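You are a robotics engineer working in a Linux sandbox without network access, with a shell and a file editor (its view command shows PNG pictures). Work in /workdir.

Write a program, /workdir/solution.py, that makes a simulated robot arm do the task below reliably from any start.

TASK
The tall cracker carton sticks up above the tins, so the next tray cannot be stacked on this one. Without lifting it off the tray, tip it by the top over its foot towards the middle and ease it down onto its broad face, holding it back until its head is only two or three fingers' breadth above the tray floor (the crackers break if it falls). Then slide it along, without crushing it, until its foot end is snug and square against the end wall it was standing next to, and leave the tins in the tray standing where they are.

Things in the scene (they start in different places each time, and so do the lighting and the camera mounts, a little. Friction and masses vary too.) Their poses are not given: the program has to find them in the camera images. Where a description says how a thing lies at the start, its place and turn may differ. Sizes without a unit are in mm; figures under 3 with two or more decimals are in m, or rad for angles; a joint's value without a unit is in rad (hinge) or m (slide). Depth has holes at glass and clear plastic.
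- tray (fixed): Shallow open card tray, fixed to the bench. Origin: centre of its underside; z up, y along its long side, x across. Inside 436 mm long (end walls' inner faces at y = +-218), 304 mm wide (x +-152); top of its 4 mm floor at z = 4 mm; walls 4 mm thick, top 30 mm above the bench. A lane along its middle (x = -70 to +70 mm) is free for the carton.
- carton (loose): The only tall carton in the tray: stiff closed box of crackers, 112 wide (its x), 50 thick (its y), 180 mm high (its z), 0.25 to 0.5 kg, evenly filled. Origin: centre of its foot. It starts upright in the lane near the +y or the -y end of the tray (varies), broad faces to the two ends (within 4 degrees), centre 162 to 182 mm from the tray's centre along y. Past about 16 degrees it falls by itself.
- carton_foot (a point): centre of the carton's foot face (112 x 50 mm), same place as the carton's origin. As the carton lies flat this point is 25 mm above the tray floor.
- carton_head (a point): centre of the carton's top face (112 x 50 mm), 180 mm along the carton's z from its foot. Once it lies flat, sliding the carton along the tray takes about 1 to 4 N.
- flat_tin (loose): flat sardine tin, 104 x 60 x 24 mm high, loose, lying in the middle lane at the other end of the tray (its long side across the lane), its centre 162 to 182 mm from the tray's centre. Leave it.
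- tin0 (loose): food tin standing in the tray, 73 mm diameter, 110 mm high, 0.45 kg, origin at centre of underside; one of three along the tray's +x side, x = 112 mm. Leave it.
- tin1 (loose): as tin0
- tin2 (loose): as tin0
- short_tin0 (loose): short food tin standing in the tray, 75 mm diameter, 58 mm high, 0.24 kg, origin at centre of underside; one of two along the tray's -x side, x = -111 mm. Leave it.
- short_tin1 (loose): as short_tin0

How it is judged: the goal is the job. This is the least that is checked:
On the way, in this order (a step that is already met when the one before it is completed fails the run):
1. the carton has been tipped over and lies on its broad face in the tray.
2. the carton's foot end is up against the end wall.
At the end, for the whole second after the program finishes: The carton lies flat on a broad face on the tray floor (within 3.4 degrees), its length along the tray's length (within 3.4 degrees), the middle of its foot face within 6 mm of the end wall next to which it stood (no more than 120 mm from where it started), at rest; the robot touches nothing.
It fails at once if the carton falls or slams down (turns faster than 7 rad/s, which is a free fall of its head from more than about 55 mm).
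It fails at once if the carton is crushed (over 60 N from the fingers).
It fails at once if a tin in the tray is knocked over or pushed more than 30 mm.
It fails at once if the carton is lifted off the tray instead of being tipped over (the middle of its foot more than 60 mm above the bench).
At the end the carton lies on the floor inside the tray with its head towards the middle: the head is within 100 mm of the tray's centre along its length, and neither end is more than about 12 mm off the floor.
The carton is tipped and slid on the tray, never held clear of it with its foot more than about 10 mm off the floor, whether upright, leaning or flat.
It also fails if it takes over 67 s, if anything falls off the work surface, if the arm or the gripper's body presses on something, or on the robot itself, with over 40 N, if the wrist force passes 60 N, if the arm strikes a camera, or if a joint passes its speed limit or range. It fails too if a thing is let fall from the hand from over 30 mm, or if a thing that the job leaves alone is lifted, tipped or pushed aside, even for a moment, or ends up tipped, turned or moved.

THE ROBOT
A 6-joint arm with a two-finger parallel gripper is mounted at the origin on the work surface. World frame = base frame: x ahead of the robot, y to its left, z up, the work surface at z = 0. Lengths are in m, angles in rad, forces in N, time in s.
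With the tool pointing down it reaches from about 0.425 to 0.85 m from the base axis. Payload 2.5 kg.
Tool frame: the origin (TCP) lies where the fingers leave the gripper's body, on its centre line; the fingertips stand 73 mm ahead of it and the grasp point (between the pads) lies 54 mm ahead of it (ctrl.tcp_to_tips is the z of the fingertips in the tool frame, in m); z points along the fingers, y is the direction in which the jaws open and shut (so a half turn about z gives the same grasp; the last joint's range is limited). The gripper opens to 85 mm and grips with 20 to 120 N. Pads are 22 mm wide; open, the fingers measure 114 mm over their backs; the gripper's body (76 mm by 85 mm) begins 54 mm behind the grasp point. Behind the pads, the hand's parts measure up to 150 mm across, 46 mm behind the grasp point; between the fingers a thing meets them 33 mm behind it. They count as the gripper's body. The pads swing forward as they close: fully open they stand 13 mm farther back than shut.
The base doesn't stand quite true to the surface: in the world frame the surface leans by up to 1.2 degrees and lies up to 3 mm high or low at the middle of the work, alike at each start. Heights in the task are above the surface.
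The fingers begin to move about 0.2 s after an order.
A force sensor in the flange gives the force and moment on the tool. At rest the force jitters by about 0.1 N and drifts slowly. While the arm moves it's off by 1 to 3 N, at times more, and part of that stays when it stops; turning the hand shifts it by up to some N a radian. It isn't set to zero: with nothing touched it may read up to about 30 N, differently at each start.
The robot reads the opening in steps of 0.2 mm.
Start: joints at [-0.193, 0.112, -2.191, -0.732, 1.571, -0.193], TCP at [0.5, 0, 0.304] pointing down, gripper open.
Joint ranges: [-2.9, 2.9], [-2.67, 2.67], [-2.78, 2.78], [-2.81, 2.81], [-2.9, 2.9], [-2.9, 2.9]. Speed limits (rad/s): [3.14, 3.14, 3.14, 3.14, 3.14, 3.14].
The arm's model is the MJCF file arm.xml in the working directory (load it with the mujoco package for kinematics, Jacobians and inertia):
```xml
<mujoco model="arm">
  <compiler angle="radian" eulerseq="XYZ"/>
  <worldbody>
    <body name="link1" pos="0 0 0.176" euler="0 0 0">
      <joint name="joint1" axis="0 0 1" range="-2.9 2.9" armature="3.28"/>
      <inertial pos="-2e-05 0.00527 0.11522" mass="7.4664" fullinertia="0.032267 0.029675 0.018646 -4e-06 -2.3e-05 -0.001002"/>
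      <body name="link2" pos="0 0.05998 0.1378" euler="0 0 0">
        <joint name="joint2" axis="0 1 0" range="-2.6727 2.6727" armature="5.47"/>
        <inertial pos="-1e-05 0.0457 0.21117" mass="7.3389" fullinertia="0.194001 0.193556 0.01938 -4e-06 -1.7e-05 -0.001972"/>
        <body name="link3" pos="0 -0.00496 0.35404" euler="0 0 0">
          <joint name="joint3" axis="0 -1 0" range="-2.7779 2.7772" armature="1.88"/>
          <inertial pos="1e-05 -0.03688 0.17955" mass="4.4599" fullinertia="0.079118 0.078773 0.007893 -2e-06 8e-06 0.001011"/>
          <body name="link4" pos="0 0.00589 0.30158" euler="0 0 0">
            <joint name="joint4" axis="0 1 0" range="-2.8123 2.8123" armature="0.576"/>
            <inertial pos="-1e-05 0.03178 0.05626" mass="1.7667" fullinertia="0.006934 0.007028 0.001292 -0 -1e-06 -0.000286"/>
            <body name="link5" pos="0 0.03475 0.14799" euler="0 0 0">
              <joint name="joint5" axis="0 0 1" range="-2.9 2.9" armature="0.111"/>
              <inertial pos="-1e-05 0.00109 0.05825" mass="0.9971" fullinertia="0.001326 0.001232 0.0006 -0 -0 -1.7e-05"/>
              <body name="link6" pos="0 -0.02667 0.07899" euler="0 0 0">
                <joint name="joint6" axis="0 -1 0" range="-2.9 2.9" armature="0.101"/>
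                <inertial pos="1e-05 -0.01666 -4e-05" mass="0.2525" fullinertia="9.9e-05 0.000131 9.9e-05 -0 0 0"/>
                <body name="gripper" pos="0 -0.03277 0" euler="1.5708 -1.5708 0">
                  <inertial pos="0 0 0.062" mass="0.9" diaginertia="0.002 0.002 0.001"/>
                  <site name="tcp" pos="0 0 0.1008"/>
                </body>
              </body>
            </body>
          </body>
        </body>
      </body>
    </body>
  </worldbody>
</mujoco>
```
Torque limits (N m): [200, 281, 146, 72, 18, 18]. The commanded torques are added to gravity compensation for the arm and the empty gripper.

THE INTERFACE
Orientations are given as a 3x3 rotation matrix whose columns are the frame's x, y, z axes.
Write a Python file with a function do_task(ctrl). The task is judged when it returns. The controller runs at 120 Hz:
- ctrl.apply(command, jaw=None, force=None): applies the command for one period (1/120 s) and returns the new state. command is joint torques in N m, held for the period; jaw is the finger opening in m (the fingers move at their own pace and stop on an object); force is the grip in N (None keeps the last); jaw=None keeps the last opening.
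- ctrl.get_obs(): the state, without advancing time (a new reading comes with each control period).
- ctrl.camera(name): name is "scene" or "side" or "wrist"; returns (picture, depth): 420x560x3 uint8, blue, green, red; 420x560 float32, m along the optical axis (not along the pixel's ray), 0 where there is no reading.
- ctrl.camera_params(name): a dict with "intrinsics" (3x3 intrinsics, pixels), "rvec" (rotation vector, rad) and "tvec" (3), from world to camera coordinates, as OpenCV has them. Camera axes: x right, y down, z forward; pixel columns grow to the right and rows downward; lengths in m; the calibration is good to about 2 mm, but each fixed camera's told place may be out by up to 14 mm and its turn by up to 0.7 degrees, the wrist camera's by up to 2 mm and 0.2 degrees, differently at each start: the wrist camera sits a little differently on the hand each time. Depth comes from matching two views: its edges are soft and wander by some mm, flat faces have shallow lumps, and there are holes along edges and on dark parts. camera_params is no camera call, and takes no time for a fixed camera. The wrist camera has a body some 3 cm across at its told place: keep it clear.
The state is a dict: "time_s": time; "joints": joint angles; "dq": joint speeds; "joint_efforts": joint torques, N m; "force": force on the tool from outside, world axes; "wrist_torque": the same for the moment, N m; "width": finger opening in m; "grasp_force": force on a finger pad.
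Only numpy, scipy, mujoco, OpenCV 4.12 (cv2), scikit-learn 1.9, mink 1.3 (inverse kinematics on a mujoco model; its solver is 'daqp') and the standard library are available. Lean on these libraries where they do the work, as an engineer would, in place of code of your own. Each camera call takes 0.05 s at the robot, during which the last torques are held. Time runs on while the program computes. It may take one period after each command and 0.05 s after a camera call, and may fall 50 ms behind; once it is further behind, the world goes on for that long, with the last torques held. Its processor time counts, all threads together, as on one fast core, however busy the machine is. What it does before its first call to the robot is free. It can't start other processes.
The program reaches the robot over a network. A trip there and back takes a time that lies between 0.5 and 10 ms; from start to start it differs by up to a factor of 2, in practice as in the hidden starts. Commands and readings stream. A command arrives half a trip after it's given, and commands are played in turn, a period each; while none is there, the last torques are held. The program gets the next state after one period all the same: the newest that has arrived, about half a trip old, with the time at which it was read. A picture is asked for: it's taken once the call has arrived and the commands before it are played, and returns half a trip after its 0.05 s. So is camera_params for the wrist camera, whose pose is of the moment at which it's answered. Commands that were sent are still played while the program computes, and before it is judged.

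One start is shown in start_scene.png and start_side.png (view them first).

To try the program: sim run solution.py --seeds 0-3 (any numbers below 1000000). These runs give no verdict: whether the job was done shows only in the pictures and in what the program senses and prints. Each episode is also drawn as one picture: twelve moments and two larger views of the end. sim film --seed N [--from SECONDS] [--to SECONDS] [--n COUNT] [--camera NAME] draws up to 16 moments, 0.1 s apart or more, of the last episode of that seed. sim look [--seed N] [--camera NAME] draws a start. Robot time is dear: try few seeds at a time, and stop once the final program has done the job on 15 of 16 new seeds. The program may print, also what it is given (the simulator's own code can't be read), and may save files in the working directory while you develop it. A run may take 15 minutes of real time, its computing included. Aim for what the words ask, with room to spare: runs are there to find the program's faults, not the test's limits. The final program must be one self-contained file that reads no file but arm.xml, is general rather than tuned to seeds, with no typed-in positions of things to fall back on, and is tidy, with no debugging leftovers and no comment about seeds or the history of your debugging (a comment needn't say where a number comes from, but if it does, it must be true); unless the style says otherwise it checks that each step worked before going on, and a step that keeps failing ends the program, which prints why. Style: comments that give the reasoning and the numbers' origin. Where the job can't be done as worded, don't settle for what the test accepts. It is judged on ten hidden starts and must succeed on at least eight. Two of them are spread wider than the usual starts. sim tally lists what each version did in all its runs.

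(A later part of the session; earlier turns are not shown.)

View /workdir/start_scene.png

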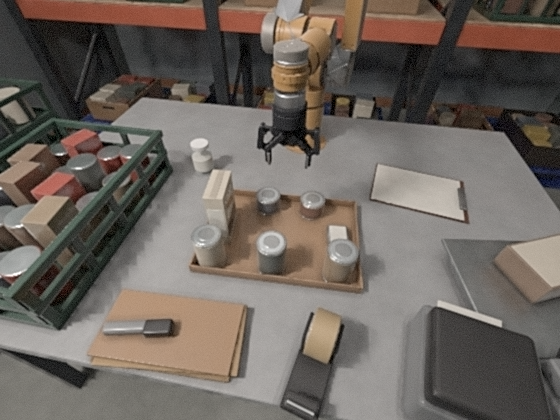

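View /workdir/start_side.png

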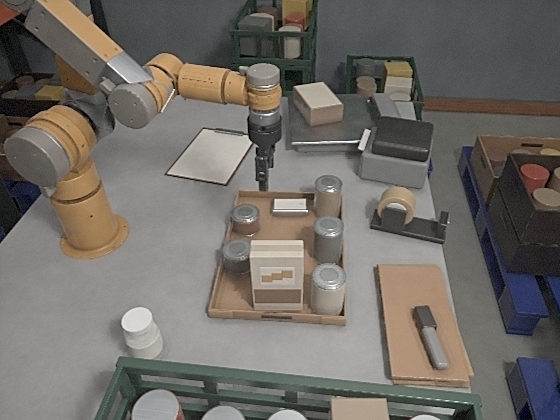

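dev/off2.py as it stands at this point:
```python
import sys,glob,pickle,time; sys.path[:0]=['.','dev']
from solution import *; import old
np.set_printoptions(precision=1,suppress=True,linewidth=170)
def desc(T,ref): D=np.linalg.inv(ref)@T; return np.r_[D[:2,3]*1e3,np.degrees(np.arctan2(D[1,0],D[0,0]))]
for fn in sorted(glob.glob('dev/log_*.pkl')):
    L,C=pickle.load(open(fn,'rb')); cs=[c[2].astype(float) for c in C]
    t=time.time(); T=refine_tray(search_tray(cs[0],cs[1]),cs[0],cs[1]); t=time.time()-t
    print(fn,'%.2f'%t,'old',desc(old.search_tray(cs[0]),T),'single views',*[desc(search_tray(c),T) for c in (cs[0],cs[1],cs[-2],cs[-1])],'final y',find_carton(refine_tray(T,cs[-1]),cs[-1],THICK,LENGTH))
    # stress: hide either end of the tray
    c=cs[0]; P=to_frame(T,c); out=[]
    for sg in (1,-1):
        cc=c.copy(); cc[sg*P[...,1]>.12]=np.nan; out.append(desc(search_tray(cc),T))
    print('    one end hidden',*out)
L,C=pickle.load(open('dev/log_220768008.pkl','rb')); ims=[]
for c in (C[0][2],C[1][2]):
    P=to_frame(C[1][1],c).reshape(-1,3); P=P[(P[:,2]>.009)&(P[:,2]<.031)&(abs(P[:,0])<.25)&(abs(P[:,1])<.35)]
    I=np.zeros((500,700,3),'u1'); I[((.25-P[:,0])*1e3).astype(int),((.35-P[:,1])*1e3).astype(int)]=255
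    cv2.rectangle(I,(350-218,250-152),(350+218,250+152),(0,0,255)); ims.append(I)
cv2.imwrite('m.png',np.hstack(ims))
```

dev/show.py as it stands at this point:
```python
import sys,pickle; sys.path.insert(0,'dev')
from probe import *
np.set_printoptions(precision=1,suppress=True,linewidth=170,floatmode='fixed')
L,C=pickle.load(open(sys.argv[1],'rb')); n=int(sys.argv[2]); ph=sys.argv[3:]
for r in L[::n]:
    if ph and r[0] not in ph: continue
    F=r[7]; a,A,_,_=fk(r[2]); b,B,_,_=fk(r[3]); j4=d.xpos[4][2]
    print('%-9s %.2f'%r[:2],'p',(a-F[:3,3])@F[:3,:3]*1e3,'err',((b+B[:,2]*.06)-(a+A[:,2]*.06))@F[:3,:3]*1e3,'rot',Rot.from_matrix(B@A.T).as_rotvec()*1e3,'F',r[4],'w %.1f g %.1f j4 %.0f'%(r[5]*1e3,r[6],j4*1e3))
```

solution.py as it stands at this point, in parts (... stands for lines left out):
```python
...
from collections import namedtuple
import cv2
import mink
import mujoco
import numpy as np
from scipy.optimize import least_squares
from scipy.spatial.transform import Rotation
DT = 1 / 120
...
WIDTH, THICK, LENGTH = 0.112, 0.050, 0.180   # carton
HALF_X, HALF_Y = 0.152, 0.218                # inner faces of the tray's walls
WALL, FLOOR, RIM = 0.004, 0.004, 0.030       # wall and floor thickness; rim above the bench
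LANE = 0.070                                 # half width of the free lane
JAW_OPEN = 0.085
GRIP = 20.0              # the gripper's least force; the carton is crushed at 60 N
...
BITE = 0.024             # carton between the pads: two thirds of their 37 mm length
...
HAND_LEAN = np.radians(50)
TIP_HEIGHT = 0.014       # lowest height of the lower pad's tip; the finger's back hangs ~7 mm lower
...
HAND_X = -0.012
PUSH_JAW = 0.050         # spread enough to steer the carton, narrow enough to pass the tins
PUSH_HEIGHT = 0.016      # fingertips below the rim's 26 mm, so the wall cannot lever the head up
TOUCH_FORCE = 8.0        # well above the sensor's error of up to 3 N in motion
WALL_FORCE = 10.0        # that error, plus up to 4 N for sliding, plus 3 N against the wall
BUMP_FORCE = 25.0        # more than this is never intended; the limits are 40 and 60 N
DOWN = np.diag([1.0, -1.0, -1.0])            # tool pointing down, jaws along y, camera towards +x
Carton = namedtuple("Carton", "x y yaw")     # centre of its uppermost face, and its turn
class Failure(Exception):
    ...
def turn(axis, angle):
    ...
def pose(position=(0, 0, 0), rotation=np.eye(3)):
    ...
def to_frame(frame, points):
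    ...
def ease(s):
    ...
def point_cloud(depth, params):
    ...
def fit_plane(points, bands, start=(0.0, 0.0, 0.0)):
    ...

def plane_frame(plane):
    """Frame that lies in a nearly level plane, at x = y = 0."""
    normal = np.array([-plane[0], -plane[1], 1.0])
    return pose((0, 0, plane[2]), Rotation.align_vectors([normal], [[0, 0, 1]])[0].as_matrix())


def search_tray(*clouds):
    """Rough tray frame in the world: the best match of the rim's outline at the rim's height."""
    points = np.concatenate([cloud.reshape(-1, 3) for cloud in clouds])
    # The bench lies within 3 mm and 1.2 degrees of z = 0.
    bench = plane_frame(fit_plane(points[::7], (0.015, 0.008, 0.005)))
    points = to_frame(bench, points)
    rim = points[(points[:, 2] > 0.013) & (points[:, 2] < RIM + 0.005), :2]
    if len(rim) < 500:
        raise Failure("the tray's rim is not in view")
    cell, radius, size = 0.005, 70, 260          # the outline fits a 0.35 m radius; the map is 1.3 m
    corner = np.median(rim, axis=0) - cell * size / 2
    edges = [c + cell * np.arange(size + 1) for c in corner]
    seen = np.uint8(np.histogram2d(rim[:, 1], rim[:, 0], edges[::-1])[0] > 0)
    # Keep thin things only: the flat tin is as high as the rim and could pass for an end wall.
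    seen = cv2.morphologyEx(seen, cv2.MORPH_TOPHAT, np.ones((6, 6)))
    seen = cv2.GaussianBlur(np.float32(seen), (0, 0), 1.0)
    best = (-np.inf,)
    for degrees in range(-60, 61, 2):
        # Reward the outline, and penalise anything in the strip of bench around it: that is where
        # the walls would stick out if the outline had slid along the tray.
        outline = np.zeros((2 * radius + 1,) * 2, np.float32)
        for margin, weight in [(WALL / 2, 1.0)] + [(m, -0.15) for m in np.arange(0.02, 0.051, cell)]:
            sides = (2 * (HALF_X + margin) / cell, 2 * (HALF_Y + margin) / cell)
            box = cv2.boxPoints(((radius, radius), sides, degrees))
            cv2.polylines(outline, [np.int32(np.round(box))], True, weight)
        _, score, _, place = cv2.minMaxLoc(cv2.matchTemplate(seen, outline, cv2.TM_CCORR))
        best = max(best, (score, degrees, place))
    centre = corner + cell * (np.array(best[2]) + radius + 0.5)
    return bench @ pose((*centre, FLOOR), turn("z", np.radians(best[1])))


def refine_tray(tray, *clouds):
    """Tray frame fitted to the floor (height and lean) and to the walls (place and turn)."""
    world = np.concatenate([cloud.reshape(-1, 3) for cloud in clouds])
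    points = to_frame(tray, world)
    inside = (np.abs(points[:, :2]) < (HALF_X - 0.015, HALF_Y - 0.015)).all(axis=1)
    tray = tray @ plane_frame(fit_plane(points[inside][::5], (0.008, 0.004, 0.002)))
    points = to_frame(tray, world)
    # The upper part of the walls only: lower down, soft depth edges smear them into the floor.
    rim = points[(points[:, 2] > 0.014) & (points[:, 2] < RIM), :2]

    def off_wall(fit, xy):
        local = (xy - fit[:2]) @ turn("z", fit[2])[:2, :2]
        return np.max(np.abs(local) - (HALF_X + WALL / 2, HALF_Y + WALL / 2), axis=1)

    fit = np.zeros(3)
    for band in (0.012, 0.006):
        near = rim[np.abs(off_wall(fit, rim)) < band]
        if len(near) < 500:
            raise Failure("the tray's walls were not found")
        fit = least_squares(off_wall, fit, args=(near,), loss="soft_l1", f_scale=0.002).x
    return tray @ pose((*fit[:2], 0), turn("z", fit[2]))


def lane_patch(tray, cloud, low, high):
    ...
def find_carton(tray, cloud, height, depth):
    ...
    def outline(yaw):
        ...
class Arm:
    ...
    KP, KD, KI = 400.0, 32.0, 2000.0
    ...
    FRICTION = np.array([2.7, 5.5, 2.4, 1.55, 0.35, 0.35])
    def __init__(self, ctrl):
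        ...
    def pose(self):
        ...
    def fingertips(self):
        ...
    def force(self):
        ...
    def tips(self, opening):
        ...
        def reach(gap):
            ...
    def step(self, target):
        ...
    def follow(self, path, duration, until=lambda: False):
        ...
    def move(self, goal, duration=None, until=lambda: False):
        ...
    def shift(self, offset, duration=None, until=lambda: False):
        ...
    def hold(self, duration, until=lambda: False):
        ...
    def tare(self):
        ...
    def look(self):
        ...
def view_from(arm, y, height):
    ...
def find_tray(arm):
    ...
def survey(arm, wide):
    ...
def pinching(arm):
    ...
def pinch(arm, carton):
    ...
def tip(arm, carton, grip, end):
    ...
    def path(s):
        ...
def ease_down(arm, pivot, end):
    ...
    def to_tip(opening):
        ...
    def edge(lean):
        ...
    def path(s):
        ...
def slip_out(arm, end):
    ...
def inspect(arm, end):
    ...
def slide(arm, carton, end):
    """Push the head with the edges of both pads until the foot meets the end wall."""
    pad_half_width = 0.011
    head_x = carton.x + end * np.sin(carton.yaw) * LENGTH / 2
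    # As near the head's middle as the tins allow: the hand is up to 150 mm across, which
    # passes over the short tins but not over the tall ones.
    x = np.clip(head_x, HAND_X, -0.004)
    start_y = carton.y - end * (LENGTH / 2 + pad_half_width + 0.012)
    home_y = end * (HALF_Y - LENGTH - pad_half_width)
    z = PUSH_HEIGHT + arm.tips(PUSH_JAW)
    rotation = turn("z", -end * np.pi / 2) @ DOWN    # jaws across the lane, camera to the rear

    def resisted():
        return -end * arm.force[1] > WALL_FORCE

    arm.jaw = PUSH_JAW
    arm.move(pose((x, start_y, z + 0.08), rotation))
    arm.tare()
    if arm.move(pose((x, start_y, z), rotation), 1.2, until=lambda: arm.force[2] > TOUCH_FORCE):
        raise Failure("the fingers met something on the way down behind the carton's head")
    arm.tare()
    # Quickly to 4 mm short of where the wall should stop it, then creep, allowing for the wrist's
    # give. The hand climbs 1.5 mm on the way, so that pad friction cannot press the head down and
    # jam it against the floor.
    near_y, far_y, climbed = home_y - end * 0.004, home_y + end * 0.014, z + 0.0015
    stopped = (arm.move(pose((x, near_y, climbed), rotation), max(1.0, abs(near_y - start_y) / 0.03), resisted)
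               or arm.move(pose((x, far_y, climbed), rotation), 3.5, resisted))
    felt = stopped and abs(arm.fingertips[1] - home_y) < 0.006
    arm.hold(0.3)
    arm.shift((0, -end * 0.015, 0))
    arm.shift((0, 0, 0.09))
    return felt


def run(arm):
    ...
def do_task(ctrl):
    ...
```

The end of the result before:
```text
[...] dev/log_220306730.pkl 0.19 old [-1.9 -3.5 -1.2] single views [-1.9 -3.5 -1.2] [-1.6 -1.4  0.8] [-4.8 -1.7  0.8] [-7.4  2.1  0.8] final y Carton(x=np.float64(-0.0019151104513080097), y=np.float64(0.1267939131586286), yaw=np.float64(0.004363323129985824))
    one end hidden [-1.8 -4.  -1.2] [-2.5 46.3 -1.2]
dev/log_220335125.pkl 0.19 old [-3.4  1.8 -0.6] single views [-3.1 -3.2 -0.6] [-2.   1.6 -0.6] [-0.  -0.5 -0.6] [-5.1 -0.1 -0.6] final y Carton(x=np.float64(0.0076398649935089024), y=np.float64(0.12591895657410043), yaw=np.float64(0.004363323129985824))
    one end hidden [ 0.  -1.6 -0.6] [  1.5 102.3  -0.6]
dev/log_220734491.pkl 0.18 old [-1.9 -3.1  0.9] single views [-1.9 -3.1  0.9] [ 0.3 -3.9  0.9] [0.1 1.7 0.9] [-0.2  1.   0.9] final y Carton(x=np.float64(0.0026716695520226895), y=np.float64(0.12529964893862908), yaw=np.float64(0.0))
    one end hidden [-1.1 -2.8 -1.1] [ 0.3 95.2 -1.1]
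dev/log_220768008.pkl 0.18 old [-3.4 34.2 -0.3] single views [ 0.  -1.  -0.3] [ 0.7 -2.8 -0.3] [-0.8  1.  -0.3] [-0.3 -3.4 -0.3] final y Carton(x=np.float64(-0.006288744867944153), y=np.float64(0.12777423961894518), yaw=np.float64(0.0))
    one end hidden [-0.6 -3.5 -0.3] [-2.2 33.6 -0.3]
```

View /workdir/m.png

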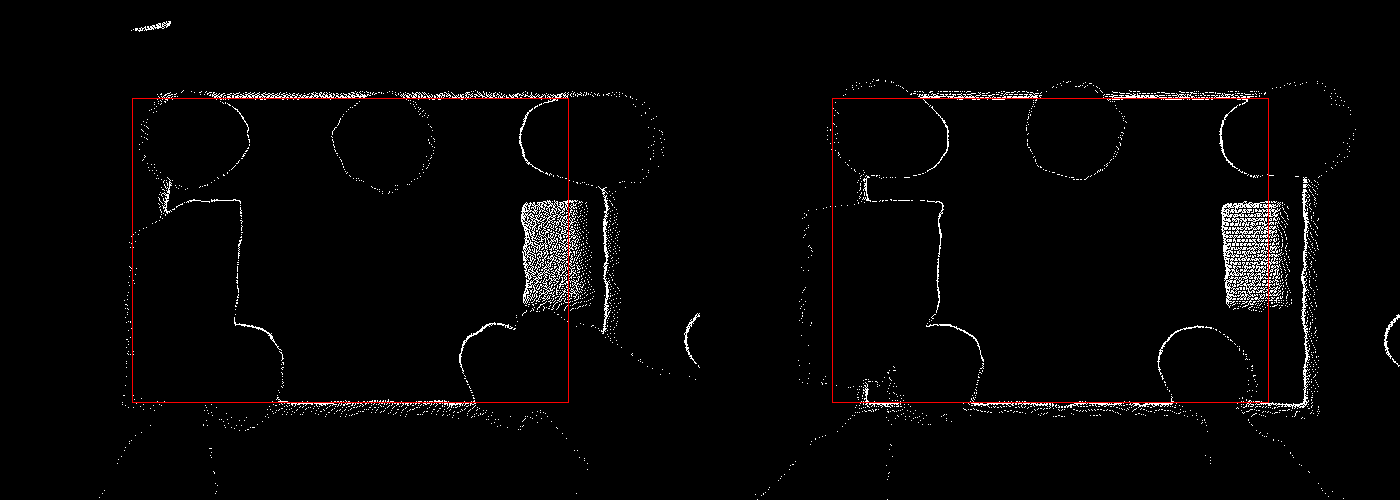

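```bash
cd /workdir; python - <<'E'
s=open('solution.py').read()
a=s.index("def search_tray"); b=s.index("def refine_tray")
s=s[:a]+'''def search_tray(*clouds):
    """Rough tray frame in the world: the outline that covers most rim and has bare bench around it."""
    points = np.concatenate([cloud.reshape(-1, 3) for cloud in clouds])
    # The bench lies within 3 mm and 1.2 degrees of z = 0.
    bench = plane_frame(fit_plane(points[::7], (0.015, 0.008, 0.005)))
    points = to_frame(bench, points)
    raised = points[(points[:, 2] > 0.013) & (points[:, 2] < LENGTH + 0.02)]
    low = raised[raised[:, 2] < RIM + 0.005]
    if len(low) < 500:
        raise Failure("the tray's rim is not in view")
    cell, radius, size = 0.005, 70, 260          # the outline fits a 0.35 m radius; the map is 1.3 m
    corner = np.median(low[:, :2], axis=0) - cell * size / 2

    def occupied(some, least):
        edges = [c + cell * np.arange(size + 1) for c in corner]
        return np.float32(np.histogram2d(some[:, 1], some[:, 0], edges[::-1])[0] >= least)

    # Thin things only: the flat tin is as high as the rim and could pass for an end wall.
    rim = cv2.GaussianBlur(cv2.morphologyEx(occupied(low, 1), cv2.MORPH_TOPHAT, np.ones((6, 6))), (0, 0), 1.0)
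    # Real surfaces fill a cell with points; the smear behind their edges does not.
    solid = occupied(raised, 5)

    def match(image, degrees, margin, thickness):
        """For each place, how much of the image lies on a line drawn `margin` outside the walls."""
        line = np.zeros((2 * radius + 1,) * 2, np.float32)
        sides = (2 * (HALF_X + margin) / cell, 2 * (HALF_Y + margin) / cell)
        box = cv2.boxPoints(((radius, radius), sides, degrees))
        cv2.polylines(line, [np.int32(np.round(box))], True, 1.0, thickness)
        return cv2.matchTemplate(image, line, cv2.TM_CCORR)

    best = (-np.inf,)
    for degrees in range(-60, 61, 2):
        # An outline that has slid along the tray leaves walls, tins or carton in the strip around it.
        scores = match(rim, degrees, WALL / 2, 1) - 0.3 * match(solid, degrees, 0.035, 6)
        _, score, _, place = cv2.minMaxLoc(scores)
        best = max(best, (score, degrees, place))
    centre = corner + cell * (np.array(best[2]) + radius + 0.5)
    return bench @ pose((*centre, FLOOR), turn("z", np.radians(best[1])))


'''+s[b:]
open('solution.py','w').write(s)
E
python dev/off2.py | cut -c1-170
```

```text
dev/log_220189507.pkl 0.33 old [-2.4  3.7 -0.8] single views [-2.4  3.7 -0.8] [ -1.2 -78.1  -0.8] [120.9   5.6 -32.8] [-3.1 -0.6 -0.8] final y Carton(x=np.float64(-3.2083
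    one end hidden [ 1.5 -3.2 -0.8] [1.5 1.4 1.2]
dev/log_220304721.pkl 0.31 old [-0.7  3.2 -0.1] single views [-0.7  3.2 -0.1] [-0.6  0.4 -0.1] [-4.2 -0.2 -0.1] [-3.2 -4.1 -0.1] final y Carton(x=np.float64(-0.0041476798
    one end hidden [  1.7 -84.6   1.9] [ 0.1  4.2 -0.1]
dev/log_220305236.pkl 0.28 old [-0.   1.7  0.3] single views [-0.   1.7  0.3] [-3.   0.3  0.3] [-6.6 -1.5  0.3] [-3.  -1.4  0.3] final y Carton(x=np.float64(-0.0093679395
    one end hidden [-2.2 -0.8  0.3] [ -1.9 105.2   0.3]
dev/log_220305439.pkl 0.29 old [-2.5 -1.5 -0.3] single views [-2.5 -1.5 -0.3] [-3.  -5.6 -0.3] [-5.8  1.7 -0.3] [-3.8 -3.8 -0.3] final y Carton(x=np.float64(0.00358758753
    one end hidden [-1.  -0.7 -0.3] [ 0.5 -0.7 -0.3]
dev/log_220306730.pkl 0.28 old [-1.9 -3.5 -1.2] single views [-1.9 -3.5 -1.2] [-1.6 -1.4  0.8] [-4.8 -1.7  0.8] [-7.4  2.1  0.8] final y Carton(x=np.float64(-0.0019151104
    one end hidden [-1.8 -4.   0.8] [-2.5 46.3 -1.2]
dev/log_220335125.pkl 0.30 old [-3.4  1.8 -0.6] single views [-3.1 -3.2 -0.6] [-2.   1.6 -0.6] [-0.  -0.5 -0.6] [-5.1 -0.1 -0.6] final y Carton(x=np.float64(0.00763986499
    one end hidden [ 0.  -1.6 -0.6] [  1.5 102.3  -0.6]
dev/log_220734491.pkl 0.31 old [-1.9 -3.1  0.9] single views [-1.9 -3.1  0.9] [ 0.3 -3.9  0.9] [0.1 1.7 0.9] [-0.2  1.   0.9] final y Carton(x=np.float64(0.00267166955202
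    one end hidden [-1.1 -2.8 -1.1] [ -0.6 105.1  -1.1]
dev/log_220768008.pkl 0.28 old [-3.4 34.2 -0.3] single views [ 0.  -1.  -0.3] [ 0.7 -2.8 -0.3] [-0.8  1.  -0.3] [-0.3 -3.4 -0.3] final y Carton(x=np.float64(-0.0062887448
    one end hidden [-0.6 -3.5 -0.3] [-2.2 33.6 -0.3]
```

```bash
cd /workdir; cat > dev/off3.py <<'E'
import sys,glob,pickle; sys.path[:0]=['.','dev']
from solution import *
np.set_printoptions(precision=1,suppress=True,linewidth=170)
def desc(T,ref): D=np.linalg.inv(ref)@T; return np.r_[D[:2,3]*1e3,np.degrees(np.arctan2(D[1,0],D[0,0]))]
for fn in sorted(glob.glob('dev/log_*.pkl')):
    L,C=pickle.load(open(fn,'rb')); cs=[c[2].astype(float) for c in C]
    T=refine_tray(search_tray(cs[0],cs[1]),cs[0],cs[1]); e=np.sign(find_carton(T,cs[-1],THICK,LENGTH).y)
    c=cs[0].copy(); P=to_frame(T,c); tin=(abs(P[...,0])<.066)&(-e*P[...,1]>.12)&(-e*P[...,1]<.213)&(P[...,2]>.006)&(P[...,2]<.03)
    far=np.percentile(-e*P[tin&(P[...,2]>.021)][:,1],99.5); c[tin]+=T[:3,1]*-e*(.213-far)
    S=search_tray(c); print(fn,'%.3f'%far,desc(S,T),desc(refine_tray(S,c),T))
E
python dev/off3.py; cat solution.py dev/tail.py > dev/dbg.py; (sim run dev/dbg.py --seeds 109-110; sim run dev/dbg.py --seeds 112) | tee dev/out;  python dev/show.py $(grep -o 'dev/log.*pkl' dev/out|head -1) 30 slide | tail -32
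```

```text
dev/log_220189507.pkl 0.198 [-1.6 -1.8 -0.8] [ 0.2 -0.2  0.1]
dev/log_220304721.pkl 0.204 [ 1.5  1.6 -0.1] [ 0.2 -0.7  0.1]
dev/log_220305236.pkl 0.189 [-1.8 -2.5  0.3] [0.6 0.3 0. ]
dev/log_220305439.pkl 0.198 [-2.7 -0.6 -0.3] [ 0.1 -0.6 -0. ]
dev/log_220306730.pkl 0.201 [-1.1 -5.3 -1.2] [0.  0.5 0. ]
dev/log_220335125.pkl 0.207 [-3.4 -4.2 -0.6] [ 0.3  0.4 -0. ]
dev/log_220734491.pkl 0.190 [-3.6 -3.3  0.9] [ 0.2  0.3 -0. ]
dev/log_220768008.pkl 0.196 [-1.7 -6.9 -0.3] [ 0.5 -0.3  0.1]
seed 109: ran (39.58 s, 0.81 s of it while the program computed)
  peaks (forces smoothed over 0.04 s; joint_speed as a share of its limit): {'wrist_N': 12.33, 'joint_speed': 0.39}
  printed:
    survey 4.6 [0.0024 0.1659 0.0087]
    tray [0.504  0.0685 0.0092] [-4.92  0.39 -0.63]
    inspect 24.3 [ 0.0018  0.0514 -0.0131]
    slide 35.2 1.0
    inspect 38.1 [ 0.0016  0.1248 -0.0044]
    Done: wall felt, gap 3.2 mm, -0.2 degrees off square
    dev/log_220949395.pkl
seed 110: ran (39.06 s, 0.82 s of it while the program computed)
  peaks (forces smoothed over 0.04 s; joint_speed as a share of its limit): {'wrist_N': 9.92, 'joint_speed': 0.34}
  printed:
    survey 4.7 [-0.0031  0.1788  0.0262]
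    tray [ 0.5757 -0.0365  0.008 ] [ 0.07  0.41 -0.48]
    inspect 24.3 [-0.0038  0.0657  0.    ]
    slide 34.6 1.0
    inspect 37.6 [-0.0035  0.1261  0.    ]
    Done: wall felt, gap 1.9 mm, 0.0 degrees off square
    dev/log_220949148.pkl
seed 109 drawn, picture: /workdir/pics/film_28_109.png
seed 110 drawn, picture: /workdir/pics/film_28_110.png
2 run
seed 112: ran (39.33 s, 0.8 s of it while the program computed)
  peaks (forces smoothed over 0.04 s; joint_speed as a share of its limit): {'wrist_N': 11.0, 'joint_speed': 0.38}
  printed:
    survey 4.6 [-0.0055  0.1719 -0.0349]
    tray [ 0.4928 -0.0521  0.0061] [-13.7    0.33  -0.59]
    inspect 24.3 [-0.0063  0.0575  0.0087]
    slide 34.9 1.0
    inspect 37.9 [-0.0064  0.1283  0.    ]
    Done: wall felt, gap -0.3 mm, 0.0 degrees off square
    dev/log_220979807.pkl
seed 112 drawn, picture: /workdir/pics/film_29_112.png
1 run
slide     27.24 p [ -4.0 -61.6 165.4] err [0.2 0.5 0.3] rot [ 1.3 -0.8  0.8] F [2.2 2.0 0.5] w 50.0 g 0.0 j4 337
slide     27.49 p [ -4.0 -61.6 160.7] err [-0.5  0.2  0.1] rot [-0.2  1.1  0.9] F [0.3 0.3 0.7] w 50.0 g 0.0 j4 332
slide     27.74 p [ -4.0 -61.6 138.7] err [-0.2 -0.2  0.1] rot [-0.3  0.4 -0.5] F [ 0.2 -0.2 -0.3] w 50.0 g 0.0 j4 310
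slide     27.99 p [ -4.0 -61.6 108.4] err [-0.1 -0.1 -0.4] rot [-0.4  0.0 -1.0] F [-0.1 -0.0 -0.4] w 50.0 g 0.0 j4 279
slide     28.24 p [ -4.0 -61.6  88.6] err [ 0.1  0.0 -0.3] rot [-0.5 -0.5 -1.1] F [-0.1 -0.3 -0.4] w 50.0 g 0.0 j4 259
slide     28.49 p [ -4.0 -61.6  85.4] err [0.2 0.1 0.4] rot [-0.6 -0.9 -1.1] F [ 0.1 -0.4  0.2] w 50.0 g 0.0 j4 257
slide     28.74 p [ -4.0 -61.6  85.4] err [ 0.2 -0.1  0.3] rot [-0.5 -0.8 -1.4] F [ 0.0  0.0 -0.1] w 50.0 g 0.0 j4 257
slide     28.99 p [ -4.0 -60.8  85.4] err [ 0.2 -0.8  0.3] rot [-0.6 -0.8 -1.3] F [-0.1 -0.1 -0.0] w 50.0 g 0.0 j4 257
slide     29.24 p [ -4.0 -57.2  85.5] err [-0.2 -0.3 -0.0] rot [-0.3  0.5  4.8] F [-0.2  0.2 -0.4] w 50.0 g 0.0 j4 257
slide     29.49 p [ -4.0 -49.9  85.6] err [-0.0 -0.1 -0.1] rot [-0.5  0.4  0.7] F [ 0.4 -0.3 -0.2] w 50.0 g 0.0 j4 257
slide     29.74 p [ -4.0 -39.0  85.8] err [-0.1 -0.6 -0.2] rot [-2.1  0.5 -0.6] F [ 0.1 -2.5 -0.4] w 50.0 g 0.9 j4 257
slide     29.99 p [ -4.0 -25.8  86.1] err [-0.2 -0.4 -0.3] rot [-2.1  0.8  0.2] F [-0.4 -2.1 -0.5] w 50.0 g 0.9 j4 257
slide     30.24 p [ -4.0 -11.8  86.3] err [-0.3 -0.4 -0.5] rot [-2.1  1.2  0.2] F [ 0.2 -2.0 -1.0] w 50.0 g 0.6 j4 257
slide     30.49 p [-4.0  1.2 86.5] err [-0.1 -0.4 -0.2] rot [-2.3  0.4  0.1] F [-0.0 -1.4 -0.7] w 50.0 g 0.6 j4 257
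slide     30.74 p [-4.0 11.8 86.7] err [-0.0 -0.5 -0.1] rot [-2.5  0.2  0.0] F [ 0.1 -1.7 -1.4] w 50.0 g 0.6 j4 257
slide     30.99 p [-4.0 18.9 86.9] err [ 0.0 -0.5 -0.0] rot [-2.6  0.1 -0.0] F [-0.2 -1.3 -1.8] w 50.0 g 0.6 j4 257
slide     31.24 p [-4.0 22.3 86.9] err [ 0.0 -0.6 -0.0] rot [-2.7 -0.0  0.0] F [ 0.1 -1.3 -1.4] w 50.0 g 0.6 j4 257
slide     31.49 p [-4.0 23.0 86.9] err [-0.0 -0.8  0.0] rot [-2.6 -0.2  0.2] F [ 0.4 -1.4 -1.4] w 50.0 g 0.6 j4 257
slide     31.74 p [-4.0 23.0 86.9] err [-0.0 -0.8  0.0] rot [-2.6 -0.2  0.1] F [ 0.2 -1.3 -1.4] w 50.0 g 0.6 j4 257
slide     31.99 p [-4.0 23.4 86.9] err [ 0.2 -0.5  0.2] rot [-2.7 -1.0  1.5] F [-0.2 -1.6 -1.4] w 50.0 g 0.6 j4 257
slide     32.24 p [-4.0 24.1 86.9] err [ 0.3 -0.6  0.2] rot [-3.3 -0.6  0.1] F [-0.5 -2.7  0.7] w 50.0 g 1.3 j4 258
slide     32.49 p [-4.0 25.4 86.9] err [ 0.3 -0.7  0.2] rot [-3.4 -0.4 -1.1] F [-0.3 -2.9  1.2] w 50.0 g 1.4 j4 258
slide     32.74 p [-4.0 27.2 86.9] err [ 0.2 -0.7  0.2] rot [-3.4 -0.3 -1.1] F [ 0.3 -2.7  1.0] w 50.0 g 1.3 j4 258
slide     32.99 p [-4.0 29.4 86.9] err [ 0.1 -0.7  0.2] rot [-3.4 -0.1 -0.2] F [ 0.5 -2.5  0.8] w 50.0 g 1.2 j4 258
slide     33.24 p [-4.0 31.8 86.9] err [ 0.3 -2.5  0.3] rot [-9.9 -0.3  0.4] F [ 0.3 -6.7  0.8] w 50.0 g 3.5 j4 258
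slide     33.49 p [-4.0 33.9 86.9] err [ 0.5 -4.8  0.3] rot [-20.4  -1.0   0.9] F [ -3.5 -10.1   6.5] w 50.0 g 5.0 j4 258
slide     33.74 p [-4.0 33.9 86.9] err [ 0.5 -4.8  0.3] rot [-20.3  -1.0   0.9] F [-3.0 -9.1  5.8] w 50.0 g 4.5 j4 258
slide     33.99 p [-4.0 31.0 86.9] err [ 0.4 -2.0  0.0] rot [-14.0   0.0  -2.2] F [-0.3 -2.4  2.3] w 50.0 g 0.5 j4 258
slide     34.24 p [-4.0 21.8 86.9] err [-0.4 -0.2 -0.8] rot [-0.5  2.2 -2.2] F [ 0.3  0.5 -0.2] w 50.0 g 0.0 j4 257
slide     34.49 p [-4.0 18.9 87.0] err [-0.2 -0.1 -0.6] rot [0.1 0.9 0.1] F [0.5 0.3 0.0] w 50.0 g 0.0 j4 257
slide     34.74 p [ -4.0  18.9 114.4] err [ 0.5  0.0 -1.1] rot [ 0.4 -2.6  0.6] F [ 1.0  0.3 -1.4] w 50.0 g 0.0 j4 283
slide     34.99 p [ -4.0  18.9 167.6] err [-0.3  0.1  1.7] rot [0.4 0.0 2.2] F [-0.3  0.2  0.7] w 50.0 g 0.0 j4 340
```

```bash
cd /workdir; python - <<'E'
s=open('solution.py').read()
def r(a,b):
    global s
    assert s.count(a)==1,a
    s=s.replace(a,b)
r('''        return np.max(np.abs(local) - (HALF_X + WALL / 2, HALF_Y + WALL / 2), axis=1)''','''        # From above the tray the camera sees inner faces and tops: on average 1 mm into the wall.
        return np.max(np.abs(local) - (HALF_X, HALF_Y), axis=1) - WALL / 4''')
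r('''    felt = stopped and abs(arm.fingertips[1] - home_y) < 0.006''','''    # A stop counts as the wall if it is within the errors of the camera's mount and the tray's fit.
    felt = stopped and abs(arm.fingertips[1] - home_y) < 0.007''')
open('solution.py','w').write(s)
E
sim run solution.py --seeds 200-207 | grep -v drawn
```

```text
seed 200: ran (39.06 s, 0.78 s of it while the program computed)
  peaks (forces smoothed over 0.04 s; joint_speed as a share of its limit): {'wrist_N': 10.66, 'joint_speed': 0.39}
  printed:
    Done: wall felt, gap 1.0 mm, -0.5 degrees off square
seed 201: ran (39.26 s, 0.76 s of it while the program computed)
  peaks (forces smoothed over 0.04 s; joint_speed as a share of its limit): {'wrist_N': 9.94, 'joint_speed': 0.34}
  printed:
    Done: wall felt, gap 0.5 mm, -0.5 degrees off square
seed 202: ran (39.2 s, 0.76 s of it while the program computed)
  peaks (forces smoothed over 0.04 s; joint_speed as a share of its limit): {'wrist_N': 13.72, 'joint_speed': 0.35}
  printed:
    Done: wall felt, gap 0.1 mm, -0.5 degrees off square
seed 203: ran (39.03 s, 0.74 s of it while the program computed)
  peaks (forces smoothed over 0.04 s; joint_speed as a share of its limit): {'wrist_N': 10.44, 'joint_speed': 0.34}
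  printed:
    Done: wall felt, gap 0.1 mm, 0.5 degrees off square
seed 204: ran (39.35 s, 0.72 s of it while the program computed)
  peaks (forces smoothed over 0.04 s; joint_speed as a share of its limit): {'wrist_N': 13.31, 'joint_speed': 0.4}
  printed:
    Done: wall felt, gap 0.5 mm, 0.2 degrees off square
seed 205: ran (39.11 s, 0.77 s of it while the program computed)
  peaks (forces smoothed over 0.04 s; joint_speed as a share of its limit): {'wrist_N': 13.96, 'joint_speed': 0.41}
  printed:
    Done: wall felt, gap 0.3 mm, 0.5 degrees off square
seed 206: ran (39.15 s, 0.77 s of it while the program computed)
  peaks (forces smoothed over 0.04 s; joint_speed as a share of its limit): {'wrist_N': 9.81, 'joint_speed': 0.35}
  printed:
    Done: wall felt, gap 0.6 mm, -0.8 degrees off square
seed 207: ran (39.58 s, 0.73 s of it while the program computed)
  peaks (forces smoothed over 0.04 s; joint_speed as a share of its limit): {'wrist_N': 9.65, 'joint_speed': 0.34}
  printed:
    Done: wall felt, gap -0.4 mm, 0.2 degrees off square
8 run
```

```bash
cd /workdir; sim run solution.py --seeds 208-215 | grep -v drawn; sim tally; python -c "
import cv2,numpy as np,glob
I=[cv2.resize(cv2.imread(glob.glob(f'pics/film_*_{s}.png')[0])[675:,:600],None,fx=.75,fy=.75,interpolation=cv2.INTER_AREA) for s in range(200,216)]
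cv2.imwrite('dev/end0.png',np.vstack([np.hstack(I[i:i+4]) for i in range(0,16,4)]))"; sed -n '285,$p' solution.py
```

View /workdir/dev/end0.png

```text
seed 208: ran (38.47 s, 0.76 s of it while the program computed)
  peaks (forces smoothed over 0.04 s; joint_speed as a share of its limit): {'wrist_N': 10.93, 'joint_speed': 0.39}
  printed:
    Done: wall felt, gap 0.3 mm, -0.8 degrees off square
seed 209: ran (38.87 s, 0.77 s of it while the program computed)
  peaks (forces smoothed over 0.04 s; joint_speed as a share of its limit): {'wrist_N': 9.74, 'joint_speed': 0.36}
  printed:
    Done: wall felt, gap 0.2 mm, 0.8 degrees off square
seed 210: ran (38.67 s, 0.76 s of it while the program computed)
  peaks (forces smoothed over 0.04 s; joint_speed as a share of its limit): {'wrist_N': 13.14, 'joint_speed': 0.47}
  printed:
    Done: wall felt, gap 0.5 mm, 0.5 degrees off square
seed 211: ran (39.0 s, 0.77 s of it while the program computed)
  peaks (forces smoothed over 0.04 s; joint_speed as a share of its limit): {'wrist_N': 9.86, 'joint_speed': 0.34}
  printed:
    Done: wall felt, gap 1.0 mm, -0.2 degrees off square
seed 212: ran (38.98 s, 0.74 s of it while the program computed)
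  peaks (forces smoothed over 0.04 s; joint_speed as a share of its limit): {'wrist_N': 12.37, 'joint_speed': 0.47}
  printed:
    Done: wall felt, gap 0.1 mm, -0.2 degrees off square
seed 213: ran (39.0 s, 0.72 s of it while the program computed)
  peaks (forces smoothed over 0.04 s; joint_speed as a share of its limit): {'wrist_N': 11.19, 'joint_speed': 0.35}
  printed:
    Done: wall felt, gap 0.7 mm, 0.0 degrees off square
seed 214: ran (38.74 s, 0.75 s of it while the program computed)
  peaks (forces smoothed over 0.04 s; joint_speed as a share of its limit): {'wrist_N': 13.44, 'joint_speed': 0.59}
  printed:
    Done: wall felt, gap 0.9 mm, -0.2 degrees off square
seed 215: ran (39.42 s, 0.78 s of it while the program computed)
  peaks (forces smoothed over 0.04 s; joint_speed as a share of its limit): {'wrist_N': 9.71, 'joint_speed': 0.34}
  printed:
    Done: wall felt, gap 1.1 mm, -0.2 degrees off square
8 run
version 1, dev/probe.py: 2 runs, on seeds 1-2; peak wrist force 2 N, highest fall 0 mm, largest shift of a thing to be left alone 0 mm
version 2, dev/dbg.py: 1 runs, on seeds 1; peak wrist force 13 N, highest fall 0 mm, largest shift of a thing to be left alone 0 mm
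version 3, dev/dbg.py: 5 runs, on seeds 2-6; peak wrist force 12 N, highest fall 0 mm, largest shift of a thing to be left alone 0 mm
version 4, solution.py: 16 runs, on seeds 100-115; peak wrist force 13 N, highest fall 0 mm, largest shift of a thing to be left alone 0 mm
version 5, dev/dbg.py: 2 runs, on seeds 109,112; peak wrist force 13 N, highest fall 0 mm, largest shift of a thing to be left alone 0 mm
version 6, dev/dbg.py: 3 runs, on seeds 109-110,112; peak wrist force 12 N, highest fall 0 mm, largest shift of a thing to be left alone 0 mm
version 7, solution.py as it stands: 16 runs, on seeds 200-215; peak wrist force 14 N, highest fall 0 mm, largest shift of a thing to be left alone 0 mm
        duration = duration or max(0.7, np.linalg.norm(shift) / 0.15, np.linalg.norm(spin) / 0.6)
        return self.follow(
            lambda s: pose(start[:3, 3] + s * shift, Rotation.from_rotvec(s * spin).as_matrix() @ start[:3, :3]),
            duration, until)

    def shift(self, offset, duration=None, until=lambda: False):
        return self.move(pose(offset) @ self.pose, duration, until)

    def hold(self, duration, until=lambda: False):
        return self.move(self.pose, duration, until)

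    def tare(self):
        self.hold(0.25)
        self.force_zero = self.smooth_force.copy()

    def look(self):
        """Wrist camera cloud. Joint friction holds the arm while torques are not being sent."""
        self.hold(0.3)
        self.obs = self.ctrl.apply(np.zeros(6))
        depth = self.ctrl.camera("wrist")[1]
        return point_cloud(depth, self.ctrl.camera_params("wrist"))


# ---------------------------------------------------------------- the job

def view_from(arm, y, height):
    """Cloud from above the lane's centre line. The camera sits 70 mm out and looks back towards
    the fingers, so the lane is seen clear of them."""
    arm.move(pose((0, y, height), DOWN))
    return arm.look()


def find_tray(arm):
    """Set the arm's frame to the tray's. Returns a cloud of the whole tray."""
    # Up and out from the start pose, where the camera overlooks the bench in front of the arm.
    arm.move(pose(arm.pose[:3, 3] + (0.07, 0, 0.16), DOWN))
    first = arm.look()
    arm.frame = search_tray(first)
    # That view may have cut off an end. Search again with one from above the tray's centre.
    wide = view_from(arm, 0, 0.44)
    arm.frame = refine_tray(search_tray(first, wide), wide)
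    return wide


def survey(arm, wide):
    """The upright carton, measured from straight above it."""
    top = lane_patch(arm.frame, wide, LENGTH - 0.05, LENGTH + 0.01)
    if top is None:
        raise Failure("no tall carton stands in the tray")
    for height in (0.36, 0.40):
        close = view_from(arm, np.median(top[:, 1]), height)
        arm.frame = refine_tray(arm.frame, wide, close)
        carton = find_carton(arm.frame, close, LENGTH, THICK)
        # It stands 162 to 182 mm from the centre; well outside that, the tray's fit is wrong.
        if carton and 0.150 < abs(carton.y) < HALF_Y - THICK / 2:
            return carton
    raise Failure("no upright carton could be measured near an end wall")


def pinching(arm):
    return abs(arm.obs["width"] - THICK) < 0.005


def pinch(arm, carton):
    """Grip the carton's top across its thickness. Returns the hand's pose relative to the
    centre of the carton's foot, or None after backing off from a miss."""
    foot = pose((carton.x, carton.y, 0), turn("z", carton.yaw))
    grip = pose((min(HAND_X - carton.x, 0), 0, LENGTH - BITE + arm.tips(THICK)), DOWN)
    arm.move(pose((0, 0, BITE + 0.02)) @ foot @ grip)
    arm.tare()
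    landed_on_top = arm.move(foot @ grip, 1.0, until=lambda: arm.force[2] > TOUCH_FORCE)
    if not landed_on_top:
        # Close gradually, so that the pad that touches first does not knock the carton.
        for opening in np.linspace(JAW_OPEN, THICK - 0.008, 120):
            arm.jaw = opening
            arm.step(foot @ grip)
        arm.hold(0.5)
        if pinching(arm):
            return grip
        arm.jaw = JAW_OPEN
        arm.hold(0.7)
    arm.shift((0, 0, BITE + 0.02))
    return None


def tip(arm, carton, grip, end):
    """Square the pinched carton, then swing it over its foot edge to HAND_LEAN.
    Returns the point of that edge that is in line with the hand."""
    foot = pose((carton.x, carton.y, 0))
    arm.move(foot @ grip, 0.8)
    pivot = np.array([carton.x + grip[0, 3], carton.y - end * THICK / 2, 0])
    upright = pose(-pivot) @ foot @ grip
    rise = 0.0

    def path(s):
        # The grip is rigid, so a mm of error would lift the foot or dig it in. Trim the height to
        # press down with 4 N: more than the sensor's error, so the foot stays on the floor. The
        # trim is limited to 4 mm, about the camera's error, in case the sensor is further off.
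        nonlocal rise
        rise = np.clip(rise + 0.001 * (arm.force[2] - 4.0) * DT, -0.004, 0.004)
        return pose(pivot + (0, 0, rise), turn("x", end * HAND_LEAN * s)) @ upright

    arm.follow(path, 4.5)
    if not pinching(arm):
        raise Failure("the carton slipped out of the grip while it was being tipped")
    return pivot


def ease_down(arm, pivot, end):
    """Let the carton's head rest on the lower pad and carry it down until the pad is near the floor."""
    rotation = turn("x", end * HAND_LEAN) @ DOWN

    def to_tip(opening):
        """From the tool's origin to the lower pad's tip, on its inner face."""
        return rotation @ (0, end * opening / 2, arm.tips(opening))

    # Open slowly and move the hand to match, so that the lower pad stays where it is.
    opening = arm.obs["width"]
    pad_tip = arm.pose[:3, 3] + to_tip(opening)
    for order in np.r_[np.linspace(THICK - 0.004, JAW_OPEN, 240), np.full(50, JAW_OPEN)]:
        arm.jaw = order
        opening += 0.15 * (arm.obs["width"] - opening)
        arm.step(pose(pad_tip - to_tip(opening), rotation))
    if opening < JAW_OPEN - 0.005:
        raise Failure("the jaws did not open")

    # The head's lower edge swings on an arc about the pivot. Moving the pad with it keeps the
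    # edge BITE up the pad, with nothing sliding.
    def edge(lean):
        return pivot + turn("x", end * lean) @ (0, 0, LENGTH)

    last_lean = np.arccos((TIP_HEIGHT + BITE * np.cos(HAND_LEAN)) / LENGTH)
    first = arm.pose
    # What is left of the height trim fades out, so the pad ends at its planned height.
    trim = np.array([0, 0, pad_tip[2] - edge(HAND_LEAN)[2] + BITE * np.cos(HAND_LEAN)])

    def path(s):
        lean = HAND_LEAN + s * (last_lean - HAND_LEAN)
        return pose(edge(lean) - edge(HAND_LEAN) - s * trim) @ first

    arm.follow(path, 3.0)
    # The head's weight shows as a few tenths of a newton in the pad reading. Without it the carton
    # is already down; the next step checks how it lies.
    if arm.obs["grasp_force"] < 0.1:
        print("Warning: the carton left the finger early and may have fallen")


def slip_out(arm, end):
    """Draw the lower finger out level, so the head runs down the pad and off its tip."""
    # The pad lets go after BITE * sin(lean) = 18 mm. The knuckles then are 30 mm or so from
    # the flat tin at worst, which bounds the extra travel.
    for travel, duration in ((BITE * np.sin(HAND_LEAN) + 0.010, 2.5), (0.012, 1.0)):
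        arm.shift((0, -end * travel, 0), duration)
        # Still on the finger, the carton would slope by over 4 degrees; do not lift it again.
        back = lane_patch(arm.frame, arm.look(), THICK - 0.008, THICK + 0.03)
        if back is not None:
            plane = fit_plane(back, (0.03, 0.006, 0.003), start=(0, 0, THICK))
            if abs(plane[1]) < np.radians(2):
                arm.shift((0, -end * 0.015, 0.10))
                return
    raise Failure("the carton did not come to lie flat")


def inspect(arm, end):
    """The lying carton, with the tray frame refitted in the same picture so camera errors cancel."""
    for height in (0.36, 0.40):
        cloud = view_from(arm, end * 0.06, height)
        arm.frame = refine_tray(arm.frame, cloud)
        carton = find_carton(arm.frame, cloud, THICK, LENGTH)
        if carton:
            return carton
    raise Failure("the carton is not seen lying flat in the lane")


def slide(arm, carton, end):
    """Push the head with the edges of both pads until the foot meets the end wall."""
    pad_half_width = 0.011
    head_x = carton.x + end * np.sin(carton.yaw) * LENGTH / 2
    # As near the head's middle as the tins allow: the hand is up to 150 mm across, which
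    # passes over the short tins but not over the tall ones.
    x = np.clip(head_x, HAND_X, -0.004)
    start_y = carton.y - end * (LENGTH / 2 + pad_half_width + 0.012)
    home_y = end * (HALF_Y - LENGTH - pad_half_width)
    z = PUSH_HEIGHT + arm.tips(PUSH_JAW)
    rotation = turn("z", -end * np.pi / 2) @ DOWN    # jaws across the lane, camera to the rear

    def resisted():
        return -end * arm.force[1] > WALL_FORCE

    arm.jaw = PUSH_JAW
    arm.move(pose((x, start_y, z + 0.08), rotation))
    arm.tare()
    if arm.move(pose((x, start_y, z), rotation), 1.2, until=lambda: arm.force[2] > TOUCH_FORCE):
        raise Failure("the fingers met something on the way down behind the carton's head")
    arm.tare()
    # Quickly to 4 mm short of where the wall should stop it, then creep, allowing for the wrist's
    # give. The hand climbs 1.5 mm on the way, so that pad friction cannot press the head down and
    # jam it against the floor.
    near_y, far_y, climbed = home_y - end * 0.004, home_y + end * 0.014, z + 0.0015
    stopped = (arm.move(pose((x, near_y, climbed), rotation), max(1.0, abs(near_y - start_y) / 0.03), resisted)
               or arm.move(pose((x, far_y, climbed), rotation), 3.5, resisted))
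    # A stop counts as the wall if it is within the errors of the camera's mount and the tray's fit.
    felt = stopped and abs(arm.fingertips[1] - home_y) < 0.007
    arm.hold(0.3)
    arm.shift((0, -end * 0.015, 0))
    arm.shift((0, 0, 0.09))
    return felt


def run(arm):
    wide = find_tray(arm)
    for _ in range(2):
        carton = survey(arm, wide)
        grip = pinch(arm, carton)
        if grip is not None:
            break
    else:
        raise Failure("two tries to grip the carton's top both missed")
    end = np.sign(carton.y)
    pivot = tip(arm, carton, grip, end)
    ease_down(arm, pivot, end)
    slip_out(arm, end)
    carton = inspect(arm, end)
    for _ in range(2):
        felt = slide(arm, carton, end)
        carton = inspect(arm, end)
        gap = HALF_Y - end * carton.y - LENGTH / 2
        state = (f"wall {'felt' if felt else 'not felt'}, gap {gap * 1000:.1f} mm, "
                 f"{np.degrees(carton.yaw):.1f} degrees off square")
        # Feeling the wall is the main evidence; the camera's gap is good to 2 or 3 mm only.
        if felt and gap < 0.004 and abs(carton.yaw) < np.radians(1.5):
            return state
    raise Failure(f"the carton is not snug against the wall: {state}")


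def do_task(ctrl):
    arm = Arm(ctrl)
    try:
        print("Done:", run(arm))
    except Failure as failure:
        print("Stopped:", failure)
    ctrl.apply(np.zeros(6))
```

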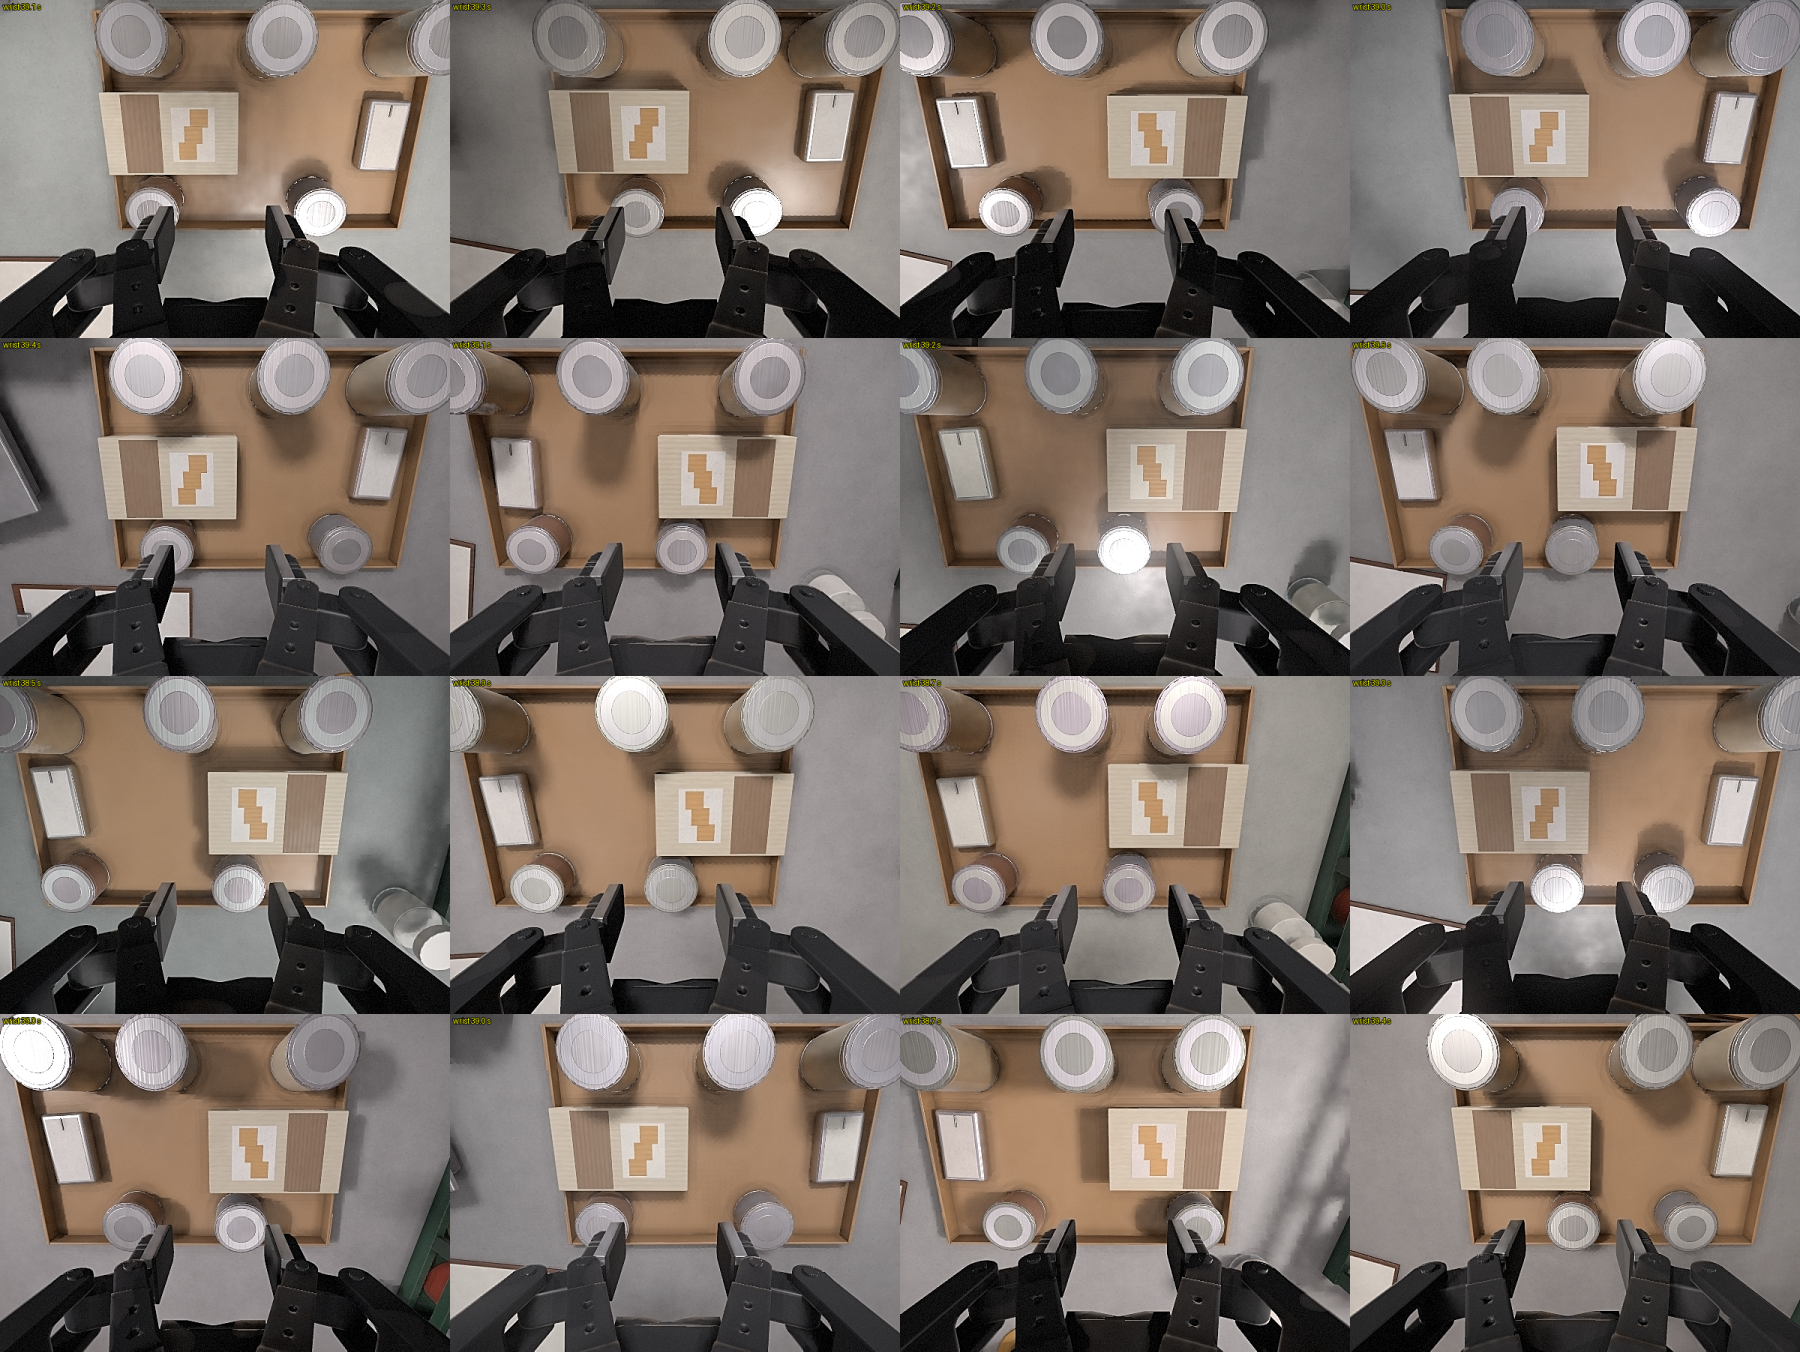

